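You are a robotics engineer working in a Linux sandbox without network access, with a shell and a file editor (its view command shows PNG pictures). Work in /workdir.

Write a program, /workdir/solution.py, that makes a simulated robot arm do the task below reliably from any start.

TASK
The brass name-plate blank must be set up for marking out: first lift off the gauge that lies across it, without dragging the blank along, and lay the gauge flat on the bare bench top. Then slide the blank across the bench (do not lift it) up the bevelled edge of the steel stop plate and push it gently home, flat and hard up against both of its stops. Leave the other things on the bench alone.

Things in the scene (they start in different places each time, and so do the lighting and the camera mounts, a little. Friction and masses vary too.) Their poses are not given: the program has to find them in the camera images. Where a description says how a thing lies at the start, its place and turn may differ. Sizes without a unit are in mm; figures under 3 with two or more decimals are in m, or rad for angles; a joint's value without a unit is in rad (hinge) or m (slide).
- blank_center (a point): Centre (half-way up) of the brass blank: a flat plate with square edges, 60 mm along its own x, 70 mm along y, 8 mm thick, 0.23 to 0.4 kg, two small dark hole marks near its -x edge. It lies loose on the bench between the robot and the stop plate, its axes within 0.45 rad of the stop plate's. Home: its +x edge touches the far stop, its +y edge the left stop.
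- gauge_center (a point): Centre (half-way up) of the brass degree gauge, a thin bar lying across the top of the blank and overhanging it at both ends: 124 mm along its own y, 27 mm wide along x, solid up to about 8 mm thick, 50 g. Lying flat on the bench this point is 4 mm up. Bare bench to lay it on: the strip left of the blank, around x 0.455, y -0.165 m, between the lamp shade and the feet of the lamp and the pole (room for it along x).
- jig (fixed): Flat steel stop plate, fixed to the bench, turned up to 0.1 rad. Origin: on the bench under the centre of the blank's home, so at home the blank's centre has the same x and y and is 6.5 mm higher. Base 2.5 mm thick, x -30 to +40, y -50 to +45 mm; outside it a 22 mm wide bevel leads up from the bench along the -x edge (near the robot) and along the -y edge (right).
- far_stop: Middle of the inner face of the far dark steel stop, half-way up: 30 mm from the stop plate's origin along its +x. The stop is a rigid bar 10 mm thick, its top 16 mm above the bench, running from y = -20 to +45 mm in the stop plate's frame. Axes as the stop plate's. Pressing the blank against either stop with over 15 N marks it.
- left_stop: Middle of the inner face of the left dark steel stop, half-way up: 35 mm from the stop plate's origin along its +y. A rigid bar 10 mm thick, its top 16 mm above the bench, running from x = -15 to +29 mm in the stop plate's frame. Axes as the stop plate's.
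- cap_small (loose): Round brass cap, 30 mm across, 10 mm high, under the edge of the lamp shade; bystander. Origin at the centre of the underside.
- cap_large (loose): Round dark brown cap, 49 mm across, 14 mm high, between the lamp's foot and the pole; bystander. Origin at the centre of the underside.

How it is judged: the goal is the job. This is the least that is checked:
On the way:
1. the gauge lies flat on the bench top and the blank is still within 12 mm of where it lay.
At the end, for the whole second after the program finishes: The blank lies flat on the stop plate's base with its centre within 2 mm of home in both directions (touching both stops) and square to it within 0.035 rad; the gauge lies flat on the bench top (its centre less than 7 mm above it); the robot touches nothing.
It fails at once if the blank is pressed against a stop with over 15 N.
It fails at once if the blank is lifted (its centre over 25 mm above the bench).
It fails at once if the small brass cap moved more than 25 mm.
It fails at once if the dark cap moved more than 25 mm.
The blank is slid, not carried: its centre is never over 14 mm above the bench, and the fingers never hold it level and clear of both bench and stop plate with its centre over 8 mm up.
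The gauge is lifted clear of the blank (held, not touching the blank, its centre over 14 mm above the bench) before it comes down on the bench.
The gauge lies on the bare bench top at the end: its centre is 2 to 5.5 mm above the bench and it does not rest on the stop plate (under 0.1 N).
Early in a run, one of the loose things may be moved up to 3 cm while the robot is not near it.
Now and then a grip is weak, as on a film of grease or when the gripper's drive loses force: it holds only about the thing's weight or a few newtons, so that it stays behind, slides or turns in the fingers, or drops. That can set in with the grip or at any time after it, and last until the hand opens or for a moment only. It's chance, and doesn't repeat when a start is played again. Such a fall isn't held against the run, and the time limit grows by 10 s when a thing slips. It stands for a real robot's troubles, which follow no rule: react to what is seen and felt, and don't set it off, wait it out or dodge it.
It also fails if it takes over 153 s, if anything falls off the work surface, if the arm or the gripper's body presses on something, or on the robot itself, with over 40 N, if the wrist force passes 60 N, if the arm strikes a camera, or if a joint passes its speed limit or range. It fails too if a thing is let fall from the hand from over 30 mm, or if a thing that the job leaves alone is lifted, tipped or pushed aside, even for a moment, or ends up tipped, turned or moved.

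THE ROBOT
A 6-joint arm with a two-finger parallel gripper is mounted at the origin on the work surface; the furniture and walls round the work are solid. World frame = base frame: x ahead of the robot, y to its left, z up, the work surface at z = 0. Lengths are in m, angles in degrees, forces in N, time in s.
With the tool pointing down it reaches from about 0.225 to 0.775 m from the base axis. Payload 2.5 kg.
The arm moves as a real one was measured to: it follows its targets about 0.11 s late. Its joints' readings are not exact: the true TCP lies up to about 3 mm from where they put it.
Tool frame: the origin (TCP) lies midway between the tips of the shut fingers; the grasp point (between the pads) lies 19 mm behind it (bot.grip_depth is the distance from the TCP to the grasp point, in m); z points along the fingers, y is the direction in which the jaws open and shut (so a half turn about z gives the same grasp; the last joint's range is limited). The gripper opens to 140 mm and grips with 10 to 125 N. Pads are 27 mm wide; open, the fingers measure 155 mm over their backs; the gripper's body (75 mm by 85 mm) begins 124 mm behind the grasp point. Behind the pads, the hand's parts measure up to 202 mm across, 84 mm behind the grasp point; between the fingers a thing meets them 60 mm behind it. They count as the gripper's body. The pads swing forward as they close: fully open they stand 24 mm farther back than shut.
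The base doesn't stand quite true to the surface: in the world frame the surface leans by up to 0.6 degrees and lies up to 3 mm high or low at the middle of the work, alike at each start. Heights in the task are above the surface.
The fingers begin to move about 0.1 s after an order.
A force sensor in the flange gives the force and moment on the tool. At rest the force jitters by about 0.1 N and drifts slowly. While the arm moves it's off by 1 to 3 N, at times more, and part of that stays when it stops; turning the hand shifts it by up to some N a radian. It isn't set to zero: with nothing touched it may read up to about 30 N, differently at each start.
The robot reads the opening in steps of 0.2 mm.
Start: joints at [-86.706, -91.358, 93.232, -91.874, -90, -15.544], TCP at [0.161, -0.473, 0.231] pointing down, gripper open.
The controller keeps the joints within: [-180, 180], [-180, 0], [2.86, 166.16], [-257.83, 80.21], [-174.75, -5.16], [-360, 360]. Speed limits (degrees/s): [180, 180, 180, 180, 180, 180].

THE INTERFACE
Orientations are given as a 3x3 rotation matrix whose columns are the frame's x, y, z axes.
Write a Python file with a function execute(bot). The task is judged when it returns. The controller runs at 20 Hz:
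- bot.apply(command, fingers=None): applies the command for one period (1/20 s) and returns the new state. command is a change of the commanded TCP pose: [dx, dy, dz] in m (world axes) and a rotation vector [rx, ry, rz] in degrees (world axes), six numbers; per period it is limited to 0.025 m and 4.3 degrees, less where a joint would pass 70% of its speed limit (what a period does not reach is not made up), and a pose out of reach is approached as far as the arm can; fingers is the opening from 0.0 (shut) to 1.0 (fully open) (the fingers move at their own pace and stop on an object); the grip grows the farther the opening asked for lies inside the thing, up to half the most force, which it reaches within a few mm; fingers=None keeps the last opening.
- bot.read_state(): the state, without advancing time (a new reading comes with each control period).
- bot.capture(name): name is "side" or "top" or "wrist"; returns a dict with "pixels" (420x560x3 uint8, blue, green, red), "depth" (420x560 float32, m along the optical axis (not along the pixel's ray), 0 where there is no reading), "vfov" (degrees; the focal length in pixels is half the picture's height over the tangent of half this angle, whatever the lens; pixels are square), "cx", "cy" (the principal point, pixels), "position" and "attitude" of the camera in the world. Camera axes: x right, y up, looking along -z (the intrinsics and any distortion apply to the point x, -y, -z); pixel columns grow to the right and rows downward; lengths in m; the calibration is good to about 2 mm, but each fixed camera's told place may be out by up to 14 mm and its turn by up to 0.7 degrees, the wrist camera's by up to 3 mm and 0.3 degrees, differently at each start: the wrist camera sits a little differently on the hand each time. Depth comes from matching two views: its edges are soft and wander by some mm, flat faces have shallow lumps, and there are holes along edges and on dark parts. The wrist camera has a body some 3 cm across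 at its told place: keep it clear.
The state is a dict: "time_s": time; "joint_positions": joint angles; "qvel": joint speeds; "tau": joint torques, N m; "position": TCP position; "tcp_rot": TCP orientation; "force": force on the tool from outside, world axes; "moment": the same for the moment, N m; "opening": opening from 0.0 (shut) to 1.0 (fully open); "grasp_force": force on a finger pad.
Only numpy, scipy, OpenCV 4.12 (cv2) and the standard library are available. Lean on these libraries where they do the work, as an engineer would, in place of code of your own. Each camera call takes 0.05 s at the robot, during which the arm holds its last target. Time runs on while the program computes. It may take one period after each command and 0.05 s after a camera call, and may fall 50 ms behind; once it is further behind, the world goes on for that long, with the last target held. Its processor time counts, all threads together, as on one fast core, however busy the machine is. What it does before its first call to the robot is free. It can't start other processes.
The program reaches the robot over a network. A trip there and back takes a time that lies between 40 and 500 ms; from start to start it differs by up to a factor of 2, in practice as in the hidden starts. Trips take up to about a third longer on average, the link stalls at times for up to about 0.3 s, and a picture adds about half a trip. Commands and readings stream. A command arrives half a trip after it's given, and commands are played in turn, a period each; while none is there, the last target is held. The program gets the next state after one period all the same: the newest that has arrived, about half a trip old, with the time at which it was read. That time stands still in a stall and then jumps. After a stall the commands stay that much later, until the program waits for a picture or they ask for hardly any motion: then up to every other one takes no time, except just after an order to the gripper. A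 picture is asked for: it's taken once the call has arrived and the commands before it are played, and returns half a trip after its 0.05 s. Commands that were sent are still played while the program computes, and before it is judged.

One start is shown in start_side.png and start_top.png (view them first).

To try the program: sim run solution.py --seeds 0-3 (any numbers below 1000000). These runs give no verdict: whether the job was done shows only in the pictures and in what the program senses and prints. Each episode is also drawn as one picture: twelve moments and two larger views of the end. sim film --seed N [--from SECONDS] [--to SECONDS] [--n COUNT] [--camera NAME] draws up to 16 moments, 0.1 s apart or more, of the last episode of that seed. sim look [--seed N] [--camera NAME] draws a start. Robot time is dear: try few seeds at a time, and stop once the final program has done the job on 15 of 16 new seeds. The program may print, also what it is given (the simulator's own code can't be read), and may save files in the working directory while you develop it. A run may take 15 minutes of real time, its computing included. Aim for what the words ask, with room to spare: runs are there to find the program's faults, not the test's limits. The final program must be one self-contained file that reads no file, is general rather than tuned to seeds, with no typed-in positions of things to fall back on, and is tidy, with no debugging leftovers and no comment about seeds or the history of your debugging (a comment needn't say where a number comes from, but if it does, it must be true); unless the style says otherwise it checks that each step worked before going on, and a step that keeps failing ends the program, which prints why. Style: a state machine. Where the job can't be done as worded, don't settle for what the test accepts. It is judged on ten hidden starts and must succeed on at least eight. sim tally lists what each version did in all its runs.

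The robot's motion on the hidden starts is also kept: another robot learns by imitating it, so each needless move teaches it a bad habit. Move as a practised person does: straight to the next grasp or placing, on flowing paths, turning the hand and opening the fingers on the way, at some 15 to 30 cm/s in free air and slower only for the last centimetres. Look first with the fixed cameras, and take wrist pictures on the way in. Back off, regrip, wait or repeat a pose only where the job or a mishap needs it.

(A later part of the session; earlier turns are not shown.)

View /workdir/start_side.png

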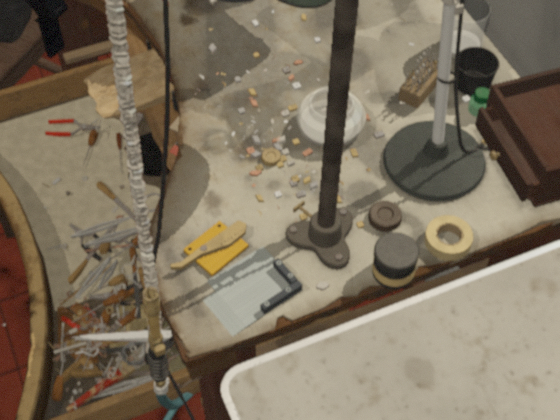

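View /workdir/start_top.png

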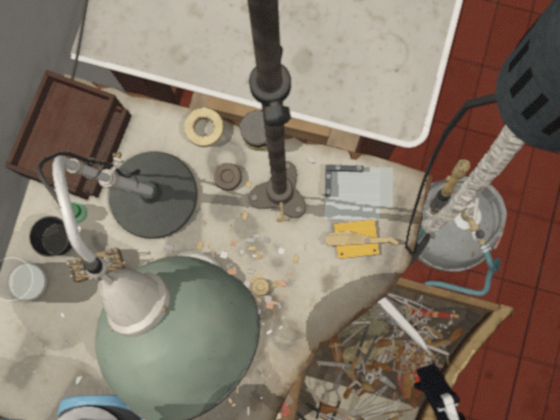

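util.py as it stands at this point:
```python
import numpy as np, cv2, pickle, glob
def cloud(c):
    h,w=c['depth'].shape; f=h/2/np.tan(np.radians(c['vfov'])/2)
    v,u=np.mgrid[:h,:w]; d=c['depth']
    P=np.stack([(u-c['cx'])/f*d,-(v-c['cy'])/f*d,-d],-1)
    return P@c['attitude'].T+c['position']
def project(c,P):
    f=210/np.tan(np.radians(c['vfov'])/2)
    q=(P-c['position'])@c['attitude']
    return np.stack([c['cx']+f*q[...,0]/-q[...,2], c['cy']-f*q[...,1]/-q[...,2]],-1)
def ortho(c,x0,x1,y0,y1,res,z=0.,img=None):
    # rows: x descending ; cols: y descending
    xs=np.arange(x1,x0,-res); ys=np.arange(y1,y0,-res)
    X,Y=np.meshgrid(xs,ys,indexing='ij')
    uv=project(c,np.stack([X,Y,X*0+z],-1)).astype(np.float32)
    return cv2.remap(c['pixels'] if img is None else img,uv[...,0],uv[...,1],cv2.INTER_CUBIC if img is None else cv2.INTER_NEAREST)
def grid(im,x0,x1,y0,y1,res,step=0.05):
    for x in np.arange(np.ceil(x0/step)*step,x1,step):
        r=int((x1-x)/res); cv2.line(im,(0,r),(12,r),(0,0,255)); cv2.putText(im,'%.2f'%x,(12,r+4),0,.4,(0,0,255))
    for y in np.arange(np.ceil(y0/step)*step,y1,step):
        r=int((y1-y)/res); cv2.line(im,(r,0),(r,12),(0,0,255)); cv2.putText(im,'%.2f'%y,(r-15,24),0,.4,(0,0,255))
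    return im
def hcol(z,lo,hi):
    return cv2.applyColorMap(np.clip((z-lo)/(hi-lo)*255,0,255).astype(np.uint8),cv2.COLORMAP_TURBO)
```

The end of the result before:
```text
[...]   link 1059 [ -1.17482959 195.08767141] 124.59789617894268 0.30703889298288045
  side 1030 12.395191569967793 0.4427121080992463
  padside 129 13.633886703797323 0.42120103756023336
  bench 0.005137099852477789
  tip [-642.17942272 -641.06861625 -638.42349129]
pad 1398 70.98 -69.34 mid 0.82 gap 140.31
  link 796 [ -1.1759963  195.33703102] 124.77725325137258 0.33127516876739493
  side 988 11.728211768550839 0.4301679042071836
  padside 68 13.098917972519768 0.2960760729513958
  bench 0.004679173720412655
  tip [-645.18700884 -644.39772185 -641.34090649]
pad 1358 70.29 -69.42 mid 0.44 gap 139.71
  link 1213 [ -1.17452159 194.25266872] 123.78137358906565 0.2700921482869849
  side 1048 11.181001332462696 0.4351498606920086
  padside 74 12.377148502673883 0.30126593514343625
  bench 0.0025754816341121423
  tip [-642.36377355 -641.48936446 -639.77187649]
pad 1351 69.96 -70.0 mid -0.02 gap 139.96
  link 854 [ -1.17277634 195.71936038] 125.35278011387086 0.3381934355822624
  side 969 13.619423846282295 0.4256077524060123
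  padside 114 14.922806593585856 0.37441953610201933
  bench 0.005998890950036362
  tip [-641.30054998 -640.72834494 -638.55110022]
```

```bash
cd /workdir; python - <<'E'
from util import *
from scipy.spatial.transform import Rotation as Rot
np.set_printoptions(precision=2,suppress=True,linewidth=200)
caps,log=pickle.load(open('data/survey.pkl','rb'))
for i,l in enumerate(log):
    if i%5==0 or i>len(log)-8: print(i,round(l['time_s'],2),(l['position']-l['cmd'])*1000,l['force']-log[0]['force'],round(l['opening']*140,1))
for c in caps: print(c['name'],c['s']['time_s'],c['s']['position']*1000)
E
```

```text
0 1.07 [-0.59 -0.27  0.31] [0. 0. 0.] 139.9
5 1.35 [-18.52  -8.32   9.56] [0.05 0.16 0.42] 139.9
10 1.62 [-50.04 -22.54  25.91] [-0.31 -0.13  0.53] 123.8
15 1.86 [-71.56 -32.21  36.97] [-0.34 -0.39  1.13] 63.6
20 2.11 [-66.85 -29.99  34.28] [-0.22 -0.87  1.3 ] 42.0
25 2.33 [-40.68 -18.19  20.68] [-1.43 -0.69  1.38] 42.0
30 3.27 [-0.12  0.07 -0.48] [-1.28 -1.13  2.03] 42.0
35 3.53 [ -3.65   1.83 -14.61] [-1.29 -0.8   2.23] 42.0
40 3.78 [ -9.8    4.98 -39.47] [-1.55 -1.3   1.42] 42.0
45 4.03 [-12.95   6.95 -52.94] [-0.93 -0.46  1.21] 42.0
50 4.27 [-10.79   6.23 -44.81] [-2.55 -1.25  1.37] 42.0
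55 4.51 [ -4.69   3.11 -20.14] [-4.25 -0.88  1.34] 42.0
60 5.46 [-0.   -2.22 -0.  ] [-4.03 -1.25  2.15] 42.0
65 5.7 [  0.   -12.51  -0.  ] [-4.1  -1.25  1.94] 42.0
70 5.95 [  0.05 -22.18  -0.03] [-5.29 -1.27  1.29] 42.0
75 6.2 [  0.05 -18.45  -0.03] [-4.46 -1.34  2.2 ] 42.0
80 6.47 [ 0.05 -6.15 -0.09] [-3.82 -3.27  2.16] 42.0
85 7.37 [-2.28 -4.56  5.71] [-3.54 -2.95  1.72] 42.0
90 7.63 [ -9.21 -18.42  22.99] [-3.36 -3.61  1.5 ] 42.0
95 7.88 [-14.24 -28.51  35.34] [-4.18 -1.85  2.69] 42.0
100 8.13 [-11.72 -23.41  29.03] [-4.17 -2.48  2.42] 42.0
105 8.36 [-4.91 -9.75 12.33] [-2.32 -1.36  1.39] 42.0
110 9.29 [-0.16  0.32  1.25] [-3.13 -1.09  1.37] 42.0
115 9.53 [-0.74  1.49  5.92] [-3.45 -1.33  1.5 ] 42.0
120 9.8 [-1.53  3.07 12.24] [-3.33 -1.33  2.05] 42.0
125 10.04 [-2.22  4.42 17.63] [-2.79 -0.23  2.14] 42.0
130 10.29 [-2.67  5.33 21.22] [-3.15  0.44  2.35] 42.0
135 10.54 [-2.91  5.84 23.17] [-3.65 -0.13  2.29] 42.0
140 10.78 [-3.    6.01 23.83] [-3.8   0.28  2.  ] 42.0
145 11.03 [-2.83  5.69 22.5 ] [-2.99  0.97  1.25] 42.0
150 11.3 [-2.36  4.78 18.81] [-4.07  1.63  1.02] 42.0
155 11.37 [-2.67  5.4  21.34] [-3.92  1.53  0.14] 42.0
160 11.79 [-1.2   2.73 10.35] [-3.74  1.68 -0.31] 42.0
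165 12.03 [-0.93  1.73  7.06] [-4.5   1.93 -0.46] 42.0
170 13.01 [-10.56  -0.    -0.01] [-4.89  2.02 -0.21] 42.0
175 13.27 [-29.17   0.02  -0.04] [-5.35  2.1  -0.3 ] 42.0
180 13.5 [-21.84   0.08  -0.39] [-5.83  1.76 -0.23] 42.0
185 14.42 [-0.11  0.01  0.59] [-4.07  1.71 -0.35] 42.0
190 14.68 [-0.76  0.    3.86] [-4.69  1.62 -0.22] 42.0
195 14.91 [-1.76  0.    8.83] [-3.85  1.32  0.63] 42.0
200 15.16 [-2.64 -0.01 13.25] [-4.22  1.96  0.16] 42.0
205 15.43 [-3.15 -0.01 15.76] [-5.38  2.34 -0.37] 42.0
210 15.63 [-3.61 -0.01 18.02] [-5.5   0.72 -0.39] 42.0
215 15.88 [-3.53 -0.   17.67] [-6.16  1.28 -0.03] 42.0
220 16.17 [-2.91 -0.   14.58] [-7.6   0.98  0.82] 42.0
225 16.43 [-2.14  0.   10.71] [-5.9  -1.   -0.51] 42.0
229 16.62 [-1.38  0.01  6.91] [-6.86 -1.76 -0.75] 42.0
230 16.66 [-1.2   0.02  5.98] [-6.33 -0.86  0.47] 42.0
231 16.73 [-0.89  0.02  4.46] [-6.53 -1.07 -0.35] 42.0
232 16.77 [-0.74  0.03  3.69] [-6.37 -1.39 -0.72] 42.0
233 16.82 [-0.59  0.03  3.  ] [-6.23 -1.42 -0.39] 42.0
234 16.87 [-0.46  0.03  2.25] [-6.64 -1.61 -0.71] 42.0
235 16.92 [-0.32  0.02  1.6 ] [-7.58 -1.56 -0.68] 42.0
top 0.4417 [ 161.46 -473.23  231.2 ]
side 1.05 [ 161.46 -473.22  231.2 ]
wrist 3.225 [ 280.   -419.99  170.  ]
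wrist 5.3083 [ 300.01 -429.99  250.  ]
wrist 7.15 [ 300. -400.  250.]
wrist 9.075 [ 320.01 -360.    200.  ]
wrist 12.8083 [ 330.   -379.99  119.99]
wrist 14.275 [ 360.02 -379.99  120.01]
wrist 17.5917 [ 370.01 -379.99   70.  ]
top 18.2 [ 370.   -380.     70.01]
side 18.8667 [ 370.01 -380.     70.01]
```

```bash
cd /workdir; cat > geo.txt <<'E'
import numpy as np
from scipy import ndimage
from scipy.spatial.transform import Rotation

FIXTURES = [
    ((0.288, -0.122, 0.321), (0.288, -0.122, 0.322), 0.105),
    ((0.330, -0.065, 0.420), (0.360, -0.040, 0.500), 0.040),
    ((0.539, -0.246, 0.000), (0.550, -0.242, 0.750), 0.014),
    ((0.539, -0.246, 0.000), (0.539, -0.246, 0.030), 0.026),
    ((0.530, -0.250, 0.033), (0.490, -0.250, 0.033), 0.011),
    ((0.480, -0.500, 0.000), (0.455, -0.472, 0.220), 0.011),
    ((0.455, -0.472, 0.220), (0.432, -0.432, 0.750), 0.011),
    ((0.436, -0.476, 0.000), (0.441, -0.450, 0.100), 0.004),
    ((0.441, -0.450, 0.100), (0.455, -0.439, 0.200), 0.004),
    ((0.455, -0.439, 0.200), (0.482, -0.426, 0.400), 0.004),
    ((0.482, -0.426, 0.400), (0.492, -0.405, 0.650), 0.004),
]
GRID_LOW, GRID_STEP = np.array([0.0, -0.65, -0.02]), 0.005

def fixture_field():
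    points = GRID_LOW + GRID_STEP * np.moveaxis(np.indices((150, 140, 140), np.float32), 0, -1)
    field = np.inf
    for start, end, radius in FIXTURES:
        axis, offset = np.subtract(end, start), points - start
        along = np.clip(offset @ axis / (axis @ axis), 0, 1)
        field = np.minimum(field, np.linalg.norm(offset - along[..., None] * axis, axis=-1) - radius)
    return field

def tip_setback(gap):
    return 0.1 * (0.99875 - np.sqrt(1 - (gap / 0.2 - 0.05) ** 2))

def unit(v):
    return v / np.linalg.norm(v, axis=-1, keepdims=True)

def robot_balls(position, rot, gap):
    x, y, z = np.moveaxis(rot, -1, 0)
    half, tip = gap[:, None] / 2, position - tip_setback(gap)[:, None] * z
    wrist = position - 0.3434 * z
    base = np.arctan2(wrist[:, 1], wrist[:, 0]) - np.arcsin(np.minimum(0.134 / np.hypot(*wrist[:, :2].T), 1))
    left = np.column_stack([-np.sin(base), np.cos(base), 0 * base])
    axis5 = unit(np.cross(z, left))
    bend = wrist - 0.0997 * axis5
    fore = bend - 0.134 * left
    span = fore - [0, 0, 0.1625]
    length = np.linalg.norm(span, axis=1, keepdims=True)
    along = (0.425 ** 2 - 0.3922 ** 2 + length ** 2) / (2 * length)
    elbow = [0, 0, 0.1625] + along * unit(span) + np.sqrt(np.maximum(0.425 ** 2 - along ** 2, 0)) * np.cross(unit(span), left)
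    camera = position + 0.082 * x - 0.0065 * y - 0.223 * z
    links = [(position - 0.178 * z, wrist - 0.02 * z, 0.043, 9), (wrist, bend - 0.02 * axis5, 0.043, 6),
             (bend, fore - 0.015 * left, 0.043, 6), (fore, elbow, 0.045, 10), (camera, camera - 0.025 * x, 0.02, 2)]
    for side in (-1, 1):
        knuckle = tip + side * (half + 0.02) * y - 0.082 * z
        for edge in (-0.009, 0.009):
            pad = tip + side * (half + 0.004) * y + edge * x
            links += [(pad - 0.006 * z, pad - 0.065 * z, 0.006, 4),
                      (knuckle + edge * x, position + side * 0.054 * y + edge * x - 0.165 * z, 0.012, 6)]
    centres = np.concatenate([np.linspace(a, b, n, axis=1) for a, b, _, n in links], axis=1)
    return centres, np.concatenate([[r] * n for _, _, r, n in links])

def clear(field, position, rot, gap, full=False):
    centres, radii = robot_balls(position, rot, gap)
    index = np.moveaxis((centres - GRID_LOW) / GRID_STEP, -1, 0)
    d=(ndimage.map_coordinates(field, index, order=1, mode='nearest') - radii)
    return (d.min(1),d.argmin(1)) if full else d.min(axis=1)

def hand_pose(h):
    x, y, height, yaw, lean, back, gap = np.atleast_2d(h).T
    rot = Rotation.from_euler('ZXY', np.column_stack([yaw, lean, -back]), degrees=True).as_matrix() @ np.array([[0,1,0],[1,0,0],[0,0,-1.]])
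    drop = 0.0135 * abs(rot[:, 2, 0]) + gap / 2 * abs(rot[:, 2, 1])
    return np.column_stack([x, y, height + drop]) + tip_setback(gap)[:, None] * rot[:, :, 2], rot
E
(cat geo.txt; cat <<'E'
F=fixture_field()
np.set_printoptions(precision=3,suppress=True,linewidth=200)
def best(x,y,h,yaw,back,gap):
    L=np.arange(-30,45.);H=np.array([[x,y,h,yaw,l,back,gap] for l in L]);c,a=clear(F,*hand_pose(H),H[:,6],True)
    k=c.argmax();ok=L[c>0.01]
    return '%5.0f %4.0f [%s]'%(L[k],c[k]*1000,'%d,%d'%(ok[0],ok[-1]) if len(ok) else '')
for yaw in(-30,0,30):
  print('yaw',yaw)
  for x in (0.34,0.38,0.42,0.45,0.48):
    print(x,[best(x,y,0.005,yaw,0,0.075) for y in(-0.17,-0.22,-0.28,-0.32,-0.36,-0.40,-0.43)])
for back in (0,12,16,22):
  print('back',back)
  for x in (0.47,0.5,0.53,0.56):
    print(x,[best(x,y,0.005,yaw,back,0.066) for y in(-0.34,-0.37,-0.40) for yaw in(-6,6)])
print('hover')
for x in (0.38,0.42,0.46):
    print(x,[best(x,y,0.08,0,0,0.06) for y in(-0.17,-0.22,-0.28,-0.32,-0.36,-0.40,-0.43)])
E
) > t1.py; time python t1.py
```

```text
yaw -30
0.34 ['   44   31 [40,44]', '   44   73 [31,44]', '   39  102 [20,44]', '   36   80 [13,44]', '   44   63 [6,44]', '   44   61 [-2,44]', '   44   54 [-9,44]']
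0.38 ['   44   18 [43,44]', '   44   57 [33,44]', '   37   70 [21,44]', '   22   51 [13,44]', '    9   31 [5,44]', '   44   23 [29,44]', '   44   18 [17,44]']
0.42 ['   44   10 [44,44]', '   36   19 [34,44]', '   38   42 [20,44]', '   17   34 [11,44]', '    4   21 [1,9]', '   -8   17 [-10,-5]', '  -22   12 [-23,-18]']
0.45 ['   44    9 []', '   44   -5 []', '   38   32 [18,44]', '   13   28 [8,28]', '    1   23 [-4,5]', '  -11   24 [-15,-7]', '  -19   19 [-22,-17]']
0.48 ['   44    9 []', '   28   -9 []', '   22   21 [15,41]', '    9   18 [6,11]', '    1   16 [-1,2]', '   -8   23 [-11,-5]', '  -16   26 [-19,-11]']
yaw 0
0.34 ['   44   49 [36,44]', '   37   61 [27,44]', '   40   60 [17,44]', '   19   58 [11,44]', '   12   53 [5,44]', '    3   41 [-2,44]', '   44   33 [-7,44]']
0.38 ['   41   41 [35,44]', '   31   38 [26,44]', '   20   35 [16,44]', '   14   34 [10,36]', '    7   34 [3,19]', '   -1   24 [-3,4]', '   -8    9 []']
0.42 ['   35   27 [32,40]', '   24   14 [24,31]', '   16   23 [14,20]', '   10   26 [7,13]', '    4   24 [1,7]', '   -5   16 [-6,-2]', '  -11    8 []']
0.45 ['   29   10 []', '   18   -3 []', '   15   11 [13,15]', '    7   23 [5,9]', '    0   22 [-2,2]', '   -8   16 [-9,-6]', '  -15    9 []']
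0.48 ['   19  -10 []', '   30  -17 []', '   16    0 []', '    5   30 [1,8]', '   -2   30 [-6,1]', '   -9   26 [-13,-5]', '  -17   20 [-20,-13]']
yaw 30
0.34 ['   37   31 [34,41]', '   29   28 [26,32]', '   21   30 [17,24]', '   15   34 [11,19]', '   10   37 [5,15]', '    4   46 [-2,16]', '   -1   47 [-8,24]']
0.38 ['   35   38 [29,44]', '   26   29 [23,29]', '   17   26 [15,19]', '   12   27 [9,14]', '    6   29 [3,9]', '    1   32 [-3,4]', '   -4   31 [-8,2]']
0.42 ['   25   12 [24,32]', '   20   17 [19,37]', '   15   18 [12,17]', '    8   23 [6,10]', '    3   24 [1,5]', '   -4   17 [-5,-2]', '  -10   13 [-10,-9]']
0.45 ['   16  -11 []', '   13    0 []', '   29   -2 []', '    6   27 [4,9]', '    0   22 [-1,2]', '   -7   14 [-7,-6]', '  -14    4 []']
0.48 ['   10  -19 []', '   31  -10 []', '   25   -5 []', '    8   22 [1,17]', '   -2   27 [-4,2]', '  -10   14 [-10,-7]', '  -17    3 []']
back 0
0.47 ['    2   27 [-1,5]', '    2   28 [-1,5]', '   -3   28 [-7,0]', '   -3   26 [-6,0]', '   -9   24 [-13,-5]', '   -9   20 [-11,-5]']
0.5 ['    4   17 [2,5]', '    2   27 [-6,6]', '   -1   21 [-5,0]', '   -3   32 [-10,0]', '   -7   26 [-12,-4]', '   -9   31 [-15,-5]']
0.53 ['    8   12 [8,8]', '    9   20 [6,13]', '    2   18 [0,4]', '    2   23 [-2,6]', '   -4   25 [-7,0]', '   -5   29 [-12,1]']
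0.56 ['   10   19 [8,13]', '   44   34 [8,44]', '    3   22 [-1,7]', '   39   29 [0,44]', '   -4   23 [-7,1]', '   -3   26 [-8,44]']
back 12
0.47 ['   11   25 [8,16]', '    7   26 [5,11]', '    4   19 [2,7]', '    1   19 [0,3]', '   -4    9 []', '   -6   10 [-6,-6]']
0.5 ['    8   21 [5,10]', '    4   22 [2,7]', '    1   18 [0,3]', '   -1   19 [-3,1]', '   -6   13 [-6,-5]', '   -8   12 [-8,-7]']
0.53 ['    5   23 [2,7]', '    2   24 [-1,4]', '   -1   25 [-4,2]', '   -3   24 [-6,-1]', '   -7   26 [-11,-4]', '   -9   22 [-12,-7]']
0.56 ['    6    8 []', '    3   16 [-6,4]', '    1   13 [0,1]', '   -3   22 [-11,-1]', '   -5   20 [-8,-4]', '  -10   29 [-16,-6]']
back 16
0.47 ['   13   29 [10,22]', '    9   26 [6,14]', '    6   20 [4,10]', '    2   20 [1,5]', '   -2   11 [-2,-1]', '   -5   12 [-5,-4]']
0.5 ['   10   23 [8,14]', '    6   22 [4,9]', '    3   16 [2,5]', '    0   17 [-1,1]', '   -4   10 [-4,-4]', '   -7    9 []']
0.53 ['    7   21 [5,10]', '    3   21 [1,5]', '    1   20 [-1,3]', '   -2   19 [-4,0]', '   -6   17 [-7,-4]', '   -9   16 [-10,-7]']
0.56 ['    6   17 [3,7]', '    1   27 [-3,3]', '    0   20 [-4,2]', '   -4   26 [-8,-2]', '   -6   25 [-11,-4]', '  -10   26 [-14,-7]']
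back 22
0.47 ['   16   31 [12,24]', '   10   31 [7,19]', '    8   23 [6,12]', '    4   23 [1,10]', '    1   14 [0,2]', '   -3   17 [-5,0]']
0.5 ['   14   24 [11,19]', '    8   24 [5,12]', '    6   17 [5,8]', '    1   17 [0,3]', '   -2    9 []', '   -7    8 []']
0.53 ['   11   21 [9,14]', '    5   20 [4,8]', '    4   16 [3,5]', '   -1   16 [-2,0]', '   -4   12 [-4,-4]', '   -8   10 []']
0.56 ['    8   21 [6,11]', '    3   22 [1,5]', '    2   20 [-1,4]', '   -3   20 [-5,-1]', '   -5   19 [-8,-3]', '  -10   18 [-12,-8]']
hover
0.38 ['   41   31 [35,44]', '   30   35 [23,44]', '   17   42 [9,44]', '   10   44 [4,37]', '    4   42 [-2,22]', '   -4   28 [-7,8]', '  -11   12 [-11,-9]']
0.42 ['   33   35 [23,40]', '   23   41 [15,30]', '   13   42 [6,19]', '    7   40 [1,12]', '    1   37 [-4,5]', '   -7   24 [-10,-1]', '  -14   10 []']
0.46 ['   17    8 []', '   25    6 []', '   11   26 [2,14]', '    3   40 [-3,8]', '   -3   37 [-8,1]', '  -11   22 [-14,-8]', '  -18   11 [-18,-18]']

real	0m1.510s
user	0m1.788s
sys	0m0.330s
```

```bash
cd /workdir; (cat geo.txt mv.txt; cat <<'E'
F=fixture_field()
def execute(bot):
    a=A(bot);a.cap('wrist');a.cap('top')
    st={'h':np.array([0.1615,-0.4732,0.2312+0.024,-161.16,0,0,0.14])}
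    def go(h,T,stop=None):
        h=np.array(h,float);u=np.linspace(0,1,int(T*20)+1)[1:]
        if stop is None:u=u*u*(3-2*u)
        H=st['h']+u[:,None]*(h-st['h']);P,R=hand_pose(H);c=clear(F,P,R,H[:,6]).min();print('clear',round(c,3),len(a.log))
        assert c>0.008
        f0=a.s['force'].copy()
        for hh,p,r in zip(H,P,R):
            a.step(p,r,hh[6]/0.14);st['h']=hh
            if stop and np.linalg.norm(a.s['force']-f0)>stop:break
        a.hold(15);a.save('contact')
    go([0.33,-0.40,0.10,0,0,0,0.066],3)
    go([0.40,-0.38,0.07,0,1,0,0.066],1);a.cap()
    go([0.40,-0.38,0.008,0,0,0,0.066],1);a.cap()
    go([0.40,-0.38,-0.003,0,0,0,0.066],7,10)
    go([0.42,-0.37,0.04,0,1,0,0.066],1)
    go([0.53,-0.37,0.04,0,-1,0,0.066],1.5);a.cap()
    go([0.605,-0.365,0.03,0,-2,12,0.066],1.5)
    go([0.605,-0.365,0.012,0,-2,12,0.066],1);a.cap()
    go([0.625,-0.365,0.012,0,-2,12,0.066],14,14)
    go([0.605,-0.365,0.012,0,-2,12,0.066],1)
    a.save('contact')
E
) > probe2.py; sim run probe2.py --seeds 7; python - <<'E'
from util import *
np.set_printoptions(precision=2,suppress=True,linewidth=200)
caps,log=pickle.load(open('data/contact.pkl','rb'))
for i,l in enumerate(log):
    if i>140 and i%3==0: print(i,round(l['time_s'],2),l['cmd']*1000,l['position']*1000,l['force']-log[140]['force'],round(l['opening']*140,1),round(l['grasp_force'],1))
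E
```

```text
seed 7: stopped at 18.22 s: the program stopped with an error, or used up its computing time (18.22 s)
  peaks (forces smoothed over 0.04 s; joint_speed as a share of its limit): {'wrist_N': 22.7, 'joint_speed': 0.38}
  printed:
    Traceback (most recent call last):
      File "/workdir/probe2.py", line 113, in execute
        go([0.605,-0.365,0.03,0,-2,12,0.066],1.5)
        ~~^^^^^^^^^^^^^^^^^^^^^^^^^^^^^^^^^^^^^^^
      File "/workdir/probe2.py", line 101, in go
        assert c>0.008
               ^^^^^^^
    AssertionError
    clear 0.058 0
    clear 0.029 75
    clear 0.018 110
    clear 0.017 145
    clear 0.017 218
    clear 0.009 253
    clear -0.001 298
seed 7 drawn, picture: /workdir/pics/film_7_7.png
1 run
141 8.82 [ 400.   -380.      4.12] [ 399.96 -379.92    4.24] [0.11 0.82 0.1 ] 66.1 0.0
144 8.99 [ 400.   -380.      4.12] [ 400.   -379.99    4.13] [ 0.14  0.86 -0.07] 66.1 0.0
147 9.83 [ 400.   -380.      3.89] [ 400.   -379.98    4.11] [-0.    1.02 -0.18] 66.1 0.0
150 9.97 [ 400.   -380.      3.65] [ 400.   -379.99    4.13] [ 0.08  0.93 -0.16] 66.1 0.0
153 10.12 [ 400.   -380.      3.42] [ 400.   -380.      4.11] [0.06 1.34 0.36] 66.1 0.0
156 10.28 [ 400.   -380.      3.18] [ 400.   -379.99    3.95] [ 0.27  1.24 -0.17] 66.1 0.0
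159 10.43 [ 400.   -380.      2.95] [ 400.   -379.99    3.74] [ 0.17  1.08 -0.24] 66.1 0.0
162 10.57 [ 400.   -380.      2.71] [ 400.   -379.99    3.51] [-0.18  1.   -0.23] 66.1 0.0
165 10.72 [ 400.   -380.      2.47] [ 400.   -380.      3.28] [0.03 0.9  0.12] 66.1 0.0
168 10.88 [ 400.   -380.      2.24] [ 400.01 -380.      3.03] [-0.09  1.03  0.3 ] 66.1 0.0
171 11.03 [ 400. -380.    2.] [ 400.   -379.99    2.82] [ 0.36  1.27 -0.11] 66.1 0.0
174 11.12 [ 400.   -380.      1.77] [ 400.01 -379.98    2.66] [0.47 1.34 0.11] 66.1 0.0
177 11.33 [ 400.   -380.      1.53] [ 400.01 -380.      2.34] [0.47 0.58 0.27] 66.1 0.0
180 11.37 [ 400.  -380.     1.3] [ 400.   -379.99    2.28] [0.45 0.73 0.05] 66.1 0.0
183 11.61 [ 400.   -380.      1.06] [ 400.   -379.99    1.91] [0.75 0.19 0.22] 66.1 0.0
186 11.78 [ 400.   -380.      0.82] [ 400.   -379.98    1.7 ] [0.84 0.6  0.36] 66.1 0.0
189 11.93 [ 400.   -380.      0.59] [ 400.01 -380.      1.62] [1.28 0.36 0.16] 66.1 0.0
192 12.07 [ 400.   -380.      0.35] [ 400.01 -379.99    1.23] [ 0.85 -0.18  0.25] 66.1 0.0
195 12.22 [ 400.   -380.      0.12] [ 400.02 -380.01    0.96] [0.67 0.53 1.01] 66.1 0.6
198 12.38 [ 400.   -380.     -0.12] [ 400.08 -380.03    0.85] [-0.49  2.26  5.3 ] 66.1 2.5
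201 12.5 [ 400.   -380.     -0.35] [ 400.09 -380.04    0.8 ] [-1.62  3.04  7.85] 66.1 3.7
204 12.68 [ 400.   -380.     -0.43] [ 400.16 -380.09    0.73] [-2.25  5.11 11.66] 66.1 5.7
207 12.83 [ 400.   -380.     -0.43] [ 400.2  -380.1     0.66] [-3.54  6.04 15.08] 66.1 7.4
210 12.98 [ 400.   -380.     -0.43] [ 400.25 -380.13    0.61] [-4.62  7.87 18.46] 66.1 9.2
213 13.12 [ 400.   -380.     -0.43] [ 400.27 -380.14    0.57] [-5.47  8.59 20.41] 66.1 10.2
216 13.28 [ 400.   -380.     -0.43] [ 400.28 -380.14    0.57] [-5.64  8.67 20.51] 66.1 10.2
219 13.43 [ 400.56 -379.72    0.6 ] [ 400.28 -380.13    0.56] [-5.51  8.89 20.73] 66.1 10.2
222 13.57 [ 403.12 -378.43    5.32] [ 400.28 -380.13    0.57] [-5.4   8.72 20.8 ] 66.1 10.2
225 13.72 [ 407.04 -376.46   12.52] [ 400.29 -380.14    0.58] [-5.64  8.62 20.6 ] 66.1 10.2
228 13.88 [ 411.5  -374.21   20.71] [ 400.29 -380.01    0.72] [-4.72  4.96 11.87] 66.1 5.8
231 14.03 [ 415.68 -372.11   28.41] [ 401.79 -379.04    2.98] [ 0.36  1.32 -0.56] 66.1 0.0
234 14.17 [ 418.78 -370.54   34.13] [ 404.89 -377.49    8.59] [-0.73 -0.34  0.32] 66.1 0.0
237 14.32 [ 420.   -369.93   36.36] [ 409.12 -375.41   16.33] [-0.31  0.6   0.05] 66.1 0.0
240 14.48 [ 420.   -369.93   36.36] [ 413.97 -373.     25.22] [-0.71  0.72 -0.16] 66.1 0.0
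243 14.61 [ 420.   -369.93   36.36] [ 417.06 -371.47   30.91] [-0.39  0.77 -1.18] 66.1 0.0
246 14.78 [ 420.   -369.93   36.36] [ 419.59 -370.23   35.54] [-0.02  0.46  0.42] 66.1 0.0
249 14.91 [ 420.   -369.93   36.36] [ 419.98 -369.97   36.31] [ 0.26 -0.24  0.51] 66.1 0.0
252 15.08 [ 420.   -369.93   36.36] [ 420.01 -369.93   36.35] [-0.02 -0.21  0.13] 66.1 0.0
255 15.22 [ 423.08 -369.94   36.35] [ 420.   -369.93   36.36] [ 0.35 -0.22 -0.23] 66.1 0.0
258 15.37 [ 431.44 -369.95   36.31] [ 420.   -369.92   36.36] [ 0.1  -0.09  0.12] 66.1 0.0
261 15.53 [ 443.76 -369.96   36.26] [ 420.01 -369.93   36.36] [-0.1   0.01 -0.38] 66.1 0.0
264 15.63 [ 458.72 -369.98   36.19] [ 420.66 -369.95   36.36] [-0.41 -0.38 -0.21] 66.1 0.0
267 15.82 [ 475.   -370.     36.12] [ 427.27 -369.98   36.35] [-0.64  1.37 -0.31] 66.1 0.0
270 15.97 [ 491.28 -370.02   36.19] [ 437.74 -370.     36.29] [-0.42 -0.16  0.19] 66.1 0.0
273 16.12 [ 506.24 -370.04   36.26] [ 452.32 -370.03   36.24] [-0.33  1.33 -0.12] 66.1 0.0
276 16.26 [ 518.56 -370.05   36.31] [ 466.29 -370.06   36.2 ] [ 0.11  1.24 -0.01] 66.1 0.0
279 16.43 [ 526.92 -370.06   36.35] [ 483.07 -370.04   36.15] [0.45 0.24 0.  ] 66.1 0.0
282 16.57 [ 530.   -370.07   36.36] [ 497.55 -370.07   36.24] [-0.2   1.12  0.43] 66.1 0.0
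285 16.73 [ 530.   -370.07   36.36] [ 512.82 -370.06   36.29] [0.33 0.92 0.21] 66.1 0.0
288 16.87 [ 530.   -370.07   36.36] [ 522.19 -370.06   36.36] [ 0.24  0.59 -0.19] 66.1 0.0
291 17.02 [ 530.   -370.07   36.36] [ 528.43 -370.02   36.33] [0.05 0.08 0.39] 66.1 0.0
294 17.18 [ 530.   -370.07   36.36] [ 529.92 -370.04   36.33] [-0.55  0.59 -0.1 ] 66.1 0.0
297 17.32 [ 530.   -370.07   36.36] [ 530.   -370.05   36.35] [ 0.06  0.7  -0.12] 66.1 0.0
```

```bash
cd /workdir; cp data/contact.pkl data/contact0.pkl; python - <<'E'
s=open('probe2.py').read()
i=s.index("    go([0.40,-0.38,0.07");
s=s[:i]+'''    go([0.42,-0.37,0.05,0,1,0,0.066],1)
    go([0.51,-0.37,0.04,-8,-1,0,0.066],1.2);a.cap()
    go([0.607,-0.372,0.03,-8,-2,12,0.066],1.5)
    go([0.607,-0.372,0.011,-8,-2,12,0.066],1);a.cap()
    go([0.627,-0.372,0.011,-8,-2,12,0.066],14,12)
    go([0.607,-0.372,0.011,-8,-2,12,0.066],1)
    a.save('contact')
'''
open('probe2.py','w').write(s)
E
cat > dry.py <<'E'
import numpy as np
exec(open('geo.txt').read());F=fixture_field()
W=np.array([[0.42,-0.37,0.05,0,1,0,0.066],[0.51,-0.37,0.04,-8,-1,0,0.066],[0.607,-0.372,0.03,-8,-2,12,0.066],[0.607,-0.372,0.011,-8,-2,12,0.066],[0.627,-0.372,0.011,-8,-2,12,0.066]])
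for a,b in zip(W,W[1:]):
    H=np.linspace(a,b,20);print(clear(F,*hand_pose(H),H[:,6]).min())
E
python dry.py
```

```text
0.010429239351800658
0.0009851533772105188
0.0065948306930838085
0.006691190084879183
```

```bash
cd /workdir; cat > dry.py <<'E'
import numpy as np
exec(open('geo.txt').read());F=fixture_field()
W=np.array([[0.33,-0.40,0.10,0,0,0,0.066],[0.42,-0.37,0.05,-8,0,0,0.066],[0.52,-0.37,0.04,-8,-1,0,0.066],[0.607,-0.372,0.03,-8,0,12,0.066],[0.607,-0.372,0.011,-8,1,12,0.066],[0.627,-0.372,0.011,-8,1,12,0.066]])
for a,b in zip(W,W[1:]):
    H=np.linspace(a,b,8);print(clear(F,*hand_pose(H),H[:,6],True))
E
python dry.py
```

```text
(array([0.05809949, 0.0503294 , 0.04216393, 0.03604178, 0.03169967,
       0.0299073 , 0.02984834, 0.02815985]), array([14, 57, 57, 59, 61, 62, 14, 14]))
(array([0.02815985, 0.02464148, 0.01921614, 0.01414024, 0.01225312,
       0.01384965, 0.01707531, 0.00913538]), array([14,  2,  8,  8,  8,  8, 31, 31]))
(array([0.00913538, 0.00708317, 0.00578397, 0.00531434, 0.00571156,
       0.00696445, 0.0091131 , 0.0119522 ]), array([31, 31, 31, 31, 31, 31, 31, 31]))
(array([0.0119522 , 0.01236281, 0.01277403, 0.01319023, 0.01361762,
       0.01404565, 0.01447426, 0.01490351]), array([31, 31, 31, 31, 31, 31, 31, 31]))
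(array([0.01490351, 0.01635663, 0.01796204, 0.01961644, 0.02143553,
       0.02329254, 0.02335297, 0.02163355]), array([31, 31, 31, 31, 31, 31, 13, 13]))
```

```bash
cd /workdir; python - <<'E'
s=open('probe2.py').read()
i=s.index("    go([0.42,-0.37,0.05");
s=s[:i]+'''    go([0.42,-0.372,0.05,-8,0,0,0.066],1)
    go([0.52,-0.375,0.04,-8,-1,0,0.066],1.2);a.cap()
    go([0.607,-0.375,0.03,-8,0.5,12,0.066],1.5)
    go([0.607,-0.372,0.011,-8,1,12,0.066],1);a.cap()
    go([0.627,-0.372,0.011,-8,1,12,0.066],14,12)
    go([0.607,-0.372,0.011,-8,1,12,0.066],1)
    a.save('contact')
'''
open('probe2.py','w').write(s)
E
sim run probe2.py --seeds 7; python - <<'E'
from util import *
np.set_printoptions(precision=2,suppress=True,linewidth=200)
caps,log=pickle.load(open('data/contact.pkl','rb'))
for i,l in enumerate(log):
    if i>228 and i%3==0: print(i,round(l['time_s'],2),l['cmd']*1000,l['position']*1000,l['force']-log[228]['force'],round(l['opening']*140,1),round(l['grasp_force'],1))
c0,_=pickle.load(open('data/contact0.pkl','rb'))
cv2.imwrite('a.png',np.vstack([np.hstack([c['pixels'] for c in c0[2:4]]),np.hstack([c['pixels'] for c in caps[2:4]])]))
E
```

View /workdir/a.png

```text
seed 7: ran (22.76 s)
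  peaks (forces smoothed over 0.04 s; joint_speed as a share of its limit): {'wrist_N': 18.54, 'joint_speed': 0.38}
  printed:
    clear 0.058 0
    clear 0.029 75
    clear 0.009 110
    clear 0.01 149
    clear 0.015 194
    clear 0.015 229
    clear 0.015 338
seed 7 drawn, picture: /workdir/pics/film_8_7.png
1 run
231 13.98 [ 608.02 -372.05   14.31] [ 607.81 -372.04   14.3 ] [ 0.09 -0.02 -0.39] 66.1 0.0
234 14.12 [ 608.24 -372.05   14.31] [ 607.81 -372.04   14.3 ] [ 0.04  0.09 -0.23] 66.1 0.0
237 14.28 [ 608.45 -372.05   14.31] [ 607.82 -372.03   14.3 ] [-0.1   0.23 -0.45] 66.1 0.0
240 14.43 [ 608.66 -372.05   14.31] [ 607.98 -372.     14.3 ] [ 0.11 -0.16 -0.36] 66.1 0.0
243 14.58 [ 608.88 -372.05   14.31] [ 608.16 -372.03   14.29] [-0.18 -0.44 -0.43] 66.1 0.0
246 14.73 [ 609.09 -372.05   14.31] [ 608.37 -372.04   14.31] [-0.19 -0.59 -0.81] 66.1 0.0
249 14.88 [ 609.31 -372.05   14.31] [ 608.58 -372.04   14.31] [ 0.03 -0.91 -0.64] 66.1 0.0
252 15.03 [ 609.52 -372.05   14.31] [ 608.78 -372.05   14.31] [-0.15 -0.69 -1.06] 66.1 0.0
255 15.17 [ 609.74 -372.05   14.31] [ 608.97 -372.04   14.32] [ 0.   -0.63 -0.93] 66.1 0.0
258 15.32 [ 609.95 -372.05   14.31] [ 609.24 -372.04   14.31] [ 0.42 -1.05 -0.8 ] 66.1 0.0
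261 15.47 [ 610.16 -372.05   14.31] [ 609.43 -372.04   14.31] [ 0.01 -0.99 -1.19] 66.1 0.0
264 15.62 [ 610.38 -372.05   14.31] [ 609.62 -372.05   14.31] [ 0.17 -1.18 -0.73] 66.1 0.0
267 15.78 [ 610.59 -372.05   14.31] [ 609.86 -372.03   14.3 ] [-0.04 -0.74 -1.26] 66.1 0.0
270 15.89 [ 610.81 -372.05   14.31] [ 610.02 -372.03   14.3 ] [-0.53 -0.75 -0.96] 66.1 0.0
273 16.08 [ 611.02 -372.05   14.31] [ 610.29 -372.04   14.31] [-0.59 -1.04 -0.43] 66.1 0.0
276 16.23 [ 611.24 -372.05   14.31] [ 610.5  -372.04   14.31] [-0.5  -0.68 -1.06] 66.1 0.0
279 16.38 [ 611.45 -372.05   14.31] [ 610.72 -372.04   14.3 ] [-0.08 -0.34 -0.66] 66.1 0.0
282 16.53 [ 611.66 -372.05   14.31] [ 610.91 -372.03   14.29] [-0.3  -0.53 -0.94] 66.1 0.0
285 16.67 [ 611.88 -372.05   14.31] [ 611.1  -372.04   14.3 ] [-0.29 -0.63 -1.1 ] 66.1 0.0
288 16.82 [ 612.09 -372.05   14.31] [ 611.32 -372.04   14.3 ] [ 0.   -0.75 -1.26] 66.1 0.0
291 16.98 [ 612.31 -372.05   14.31] [ 611.54 -372.04   14.3 ] [-0.22 -0.89 -0.97] 66.1 0.0
294 17.12 [ 612.52 -372.05   14.31] [ 611.74 -372.04   14.31] [-0.24 -0.97 -1.5 ] 66.1 0.0
297 17.28 [ 612.74 -372.05   14.31] [ 611.95 -372.05   14.3 ] [-0.47 -1.2  -1.19] 66.1 0.2
300 17.43 [ 612.95 -372.05   14.31] [ 612.09 -372.06   14.27] [-1.42 -0.84 -0.59] 66.1 0.6
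303 17.57 [ 613.16 -372.05   14.31] [ 612.21 -372.07   14.23] [-2.02 -0.63  0.04] 66.1 1.0
306 17.73 [ 613.38 -372.05   14.31] [ 612.33 -372.09   14.22] [-3.49 -0.25  0.59] 66.1 1.6
309 17.88 [ 613.59 -372.05   14.31] [ 612.43 -372.11   14.19] [-4.84 -0.03  1.45] 66.1 2.2
312 18.02 [ 613.81 -372.05   14.31] [ 612.53 -372.13   14.19] [-5.98  0.27  2.28] 66.1 2.8
315 18.18 [ 614.02 -372.05   14.31] [ 612.64 -372.13   14.17] [-7.31  0.22  3.05] 66.1 3.5
318 18.32 [ 614.24 -372.05   14.31] [ 612.72 -372.14   14.16] [-8.76  1.07  4.02] 66.1 4.2
321 18.46 [ 614.45 -372.05   14.31] [ 612.82 -372.16   14.14] [-10.35   1.     4.52] 66.1 4.9
324 18.62 [ 614.52 -372.05   14.31] [ 612.9  -372.18   14.13] [-11.47   1.5    5.87] 66.1 5.6
327 18.78 [ 614.52 -372.05   14.31] [ 613.   -372.19   14.13] [-13.5    2.05   6.97] 66.1 6.4
330 18.93 [ 614.52 -372.05   14.31] [ 613.08 -372.2    14.11] [-14.81   2.64   8.18] 66.1 7.2
333 19.08 [ 614.52 -372.05   14.31] [ 613.14 -372.2    14.1 ] [-15.64   2.3    8.33] 66.1 7.7
336 19.19 [ 614.52 -372.05   14.31] [ 613.14 -372.23   14.11] [-15.83   2.61   8.27] 66.1 7.8
339 19.38 [ 614.33 -372.05   14.31] [ 613.15 -372.21   14.1 ] [-15.81   2.42   8.46] 66.1 7.8
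342 19.53 [ 613.47 -372.05   14.31] [ 613.15 -372.2    14.11] [-15.77   2.74   8.79] 66.1 7.8
345 19.69 [ 612.16 -372.05   14.31] [ 613.14 -372.21   14.11] [-15.91   2.56   8.52] 66.1 7.8
348 19.83 [ 610.66 -372.05   14.31] [ 613.09 -372.25   14.11] [-15.37   2.55   8.13] 66.1 7.5
351 19.98 [ 609.26 -372.05   14.31] [ 612.81 -372.24   14.14] [-11.2    0.88   4.9 ] 66.1 5.3
354 20.13 [ 608.21 -372.05   14.31] [ 612.3  -372.16   14.22] [-3.74 -0.31  0.74] 66.1 1.7
357 20.29 [ 607.81 -372.05   14.31] [ 611.28 -372.06   14.31] [ 0.14 -0.26 -1.21] 66.1 0.0
360 20.41 [ 607.81 -372.05   14.31] [ 610.15 -372.04   14.3 ] [-0.07 -0.69 -1.11] 66.1 0.0
363 20.57 [ 607.81 -372.05   14.31] [ 608.84 -372.04   14.29] [ 0.21 -0.98 -0.47] 66.1 0.0
366 20.72 [ 607.81 -372.05   14.31] [ 608.07 -372.05   14.31] [-0.33 -0.69 -0.79] 66.1 0.0
369 20.88 [ 607.81 -372.05   14.31] [ 607.83 -372.05   14.31] [-0.24 -0.56 -0.33] 66.1 0.0
372 20.98 [ 607.81 -372.05   14.31] [ 607.81 -372.05   14.3 ] [ 0.03 -0.64 -0.38] 66.1 0.0
```

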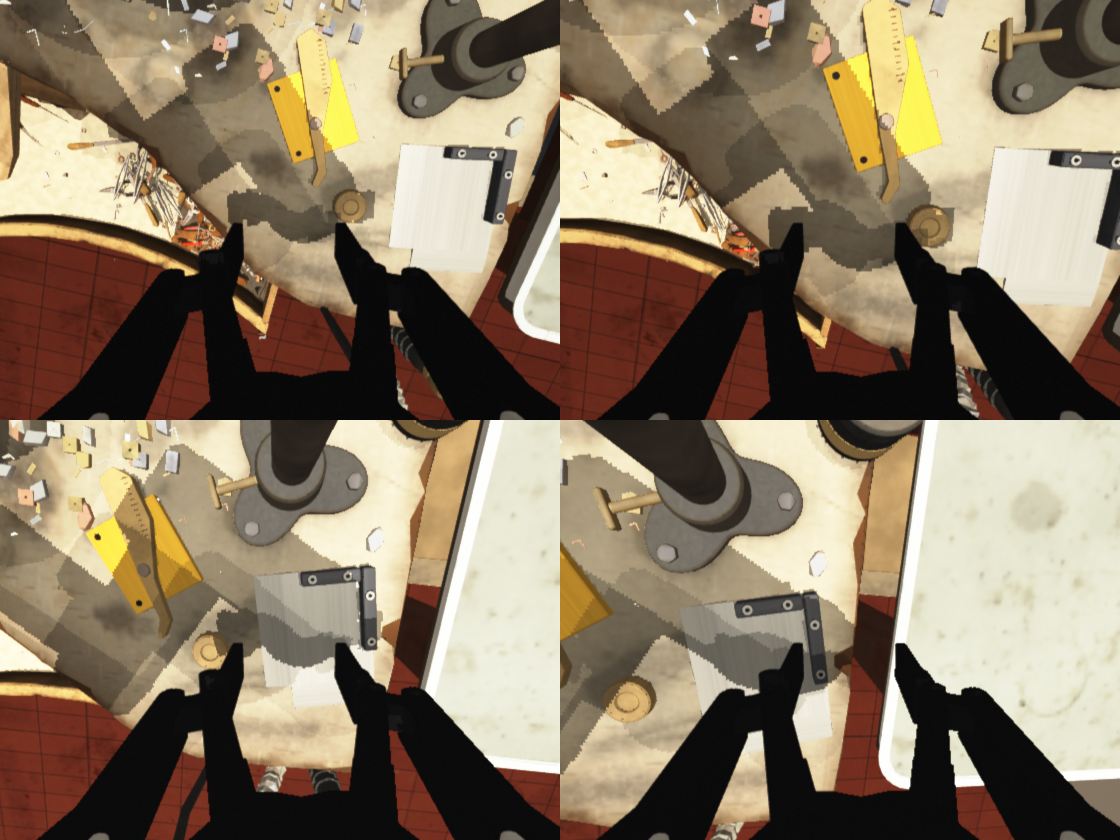

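```bash
cd /workdir; cat > v8.py <<'E'
from util import *
np.set_printoptions(precision=1,suppress=True,linewidth=220)
caps,log=pickle.load(open('data/contact0.pkl','rb'))
c=caps[0];s=c['s'];d=c['depth']
ok=cv2.erode((d>0).astype(np.uint8),np.ones((3,3)))>0
L=((cloud(c)-s['position'])@s['tcp_rot'])[ok]*1000;x,y,z=L.T;z=-z
pad=(abs(x)<9)&(z>40)&(z<80)&(abs(abs(y)-70)<6)
yl,yr=np.median(y[pad&(y>0)]),np.median(y[pad&(y<0)]);y=y-(yl+yr)/2
m=(abs(x)<8)&(z>110)&(z<140)&(abs(abs(y)-(80-(z-103)*0.88))<6)
print('ymid',(yl+yr)/2,'link',np.median(z[m]+1.175*(abs(y[m])-60)))
m=(x>8)&(x<20)&(z>110)&(z<135)&(abs(abs(y)-(80-(z-103)*0.88)+8)<3);print('side',np.median(x[m]))
for c in caps[2:]:
    P=cloud(c)[c['depth']>0];Q=P[(abs(P[:,2]-0.003)<0.004)&(P[:,0]<0.5)]
    for i in range(4):
        A=np.c_[Q[:,:2],np.ones(len(Q))];w=np.linalg.lstsq(A,Q[:,2],rcond=None)[0];r=Q[:,2]-A@w;Q=Q[abs(r)<0.0012]
    print(w*1000,r.std(),[(w@[x,-0.38,1]*1000).round(2) for x in(0.363,0.437)])
    T=P[(P[:,0]>0.66)&(abs(P[:,2])<0.03)]
    if len(T):print('table',np.median(T[:,2]-np.c_[T[:,:2],np.ones(len(T))]@w))
c=caps[2];P=cloud(c);H=(P[...,2]-P[...,:2]@w[:2]-w[2])*1000;H[c['depth']==0]=np.nan
print(H[120,272:290]);print(H[125,345:362]);print(H[150,440:455]);print(H[140:168,470])
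a=hcol(np.nan_to_num(H,nan=-9),-2,22)
cv2.imwrite('a.png',np.hstack([cv2.resize(i[10:260,230:540],None,fx=3,fy=3,interpolation=0) for i in(c['pixels'],a)]))
hsv=cv2.cvtColor(c['pixels'],cv2.COLOR_BGR2HSV)
for n,p in dict(blank=(110,290),blank2=(115,342),gauge=(70,315),gauge2=(150,319),cap=(205,350),stop=(185,500)).items():print(n,c['pixels'][p],hsv[p])
E
python v8.py
```

View /workdir/a.png

```text
ymid -0.8540523016151127 link 124.87811931103073
side 13.22106946399299
[  6.7 -10.5  -2.8] 0.0005612966319530145 [np.float64(3.58), np.float64(4.08)]
table -0.00017539591750796897
[  6.2 -11.   -2.9] 0.0005484220584933378 [np.float64(3.52), np.float64(3.98)]
[ 0.6 -1.   0.3  0.2  0.7  2.6  2.9  6.7  6.1  7.   7.5  8.7  9.2  8.3  8.8  7.7  8.9  7.7]
[ 8.   8.6  7.9  8.7  7.2  6.6  8.8  7.7  6.8  3.8  1.4  0.8 -0.6  1.1 -0.5 -0.4 -0.2]
[ 2.5  3.1  2.1  3.7  2.8  4.1  nan  nan  nan  nan  nan 14.2 15.7 16.4 16.5]
[-0.6 -1.  -0.9  0.4  0.5 -1.1  1.4  9.1 14.9 15.1 17.1 15.5 15.5 16.1 15.5 15.6 16.1 15.5 15.3 15.4 11.4  4.9  2.4  2.7  0.8  3.7  2.5  3.3]
blank [ 54 181 233] [ 21 196 233]
blank2 [ 89 249 253] [ 29 165 253]
gauge [153 233 251] [ 24 100 251]
gauge2 [ 89 149 184] [ 19 132 184]
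cap [ 82 129 161] [ 18 125 161]
stop [82 85 86] [23 12 86]
```

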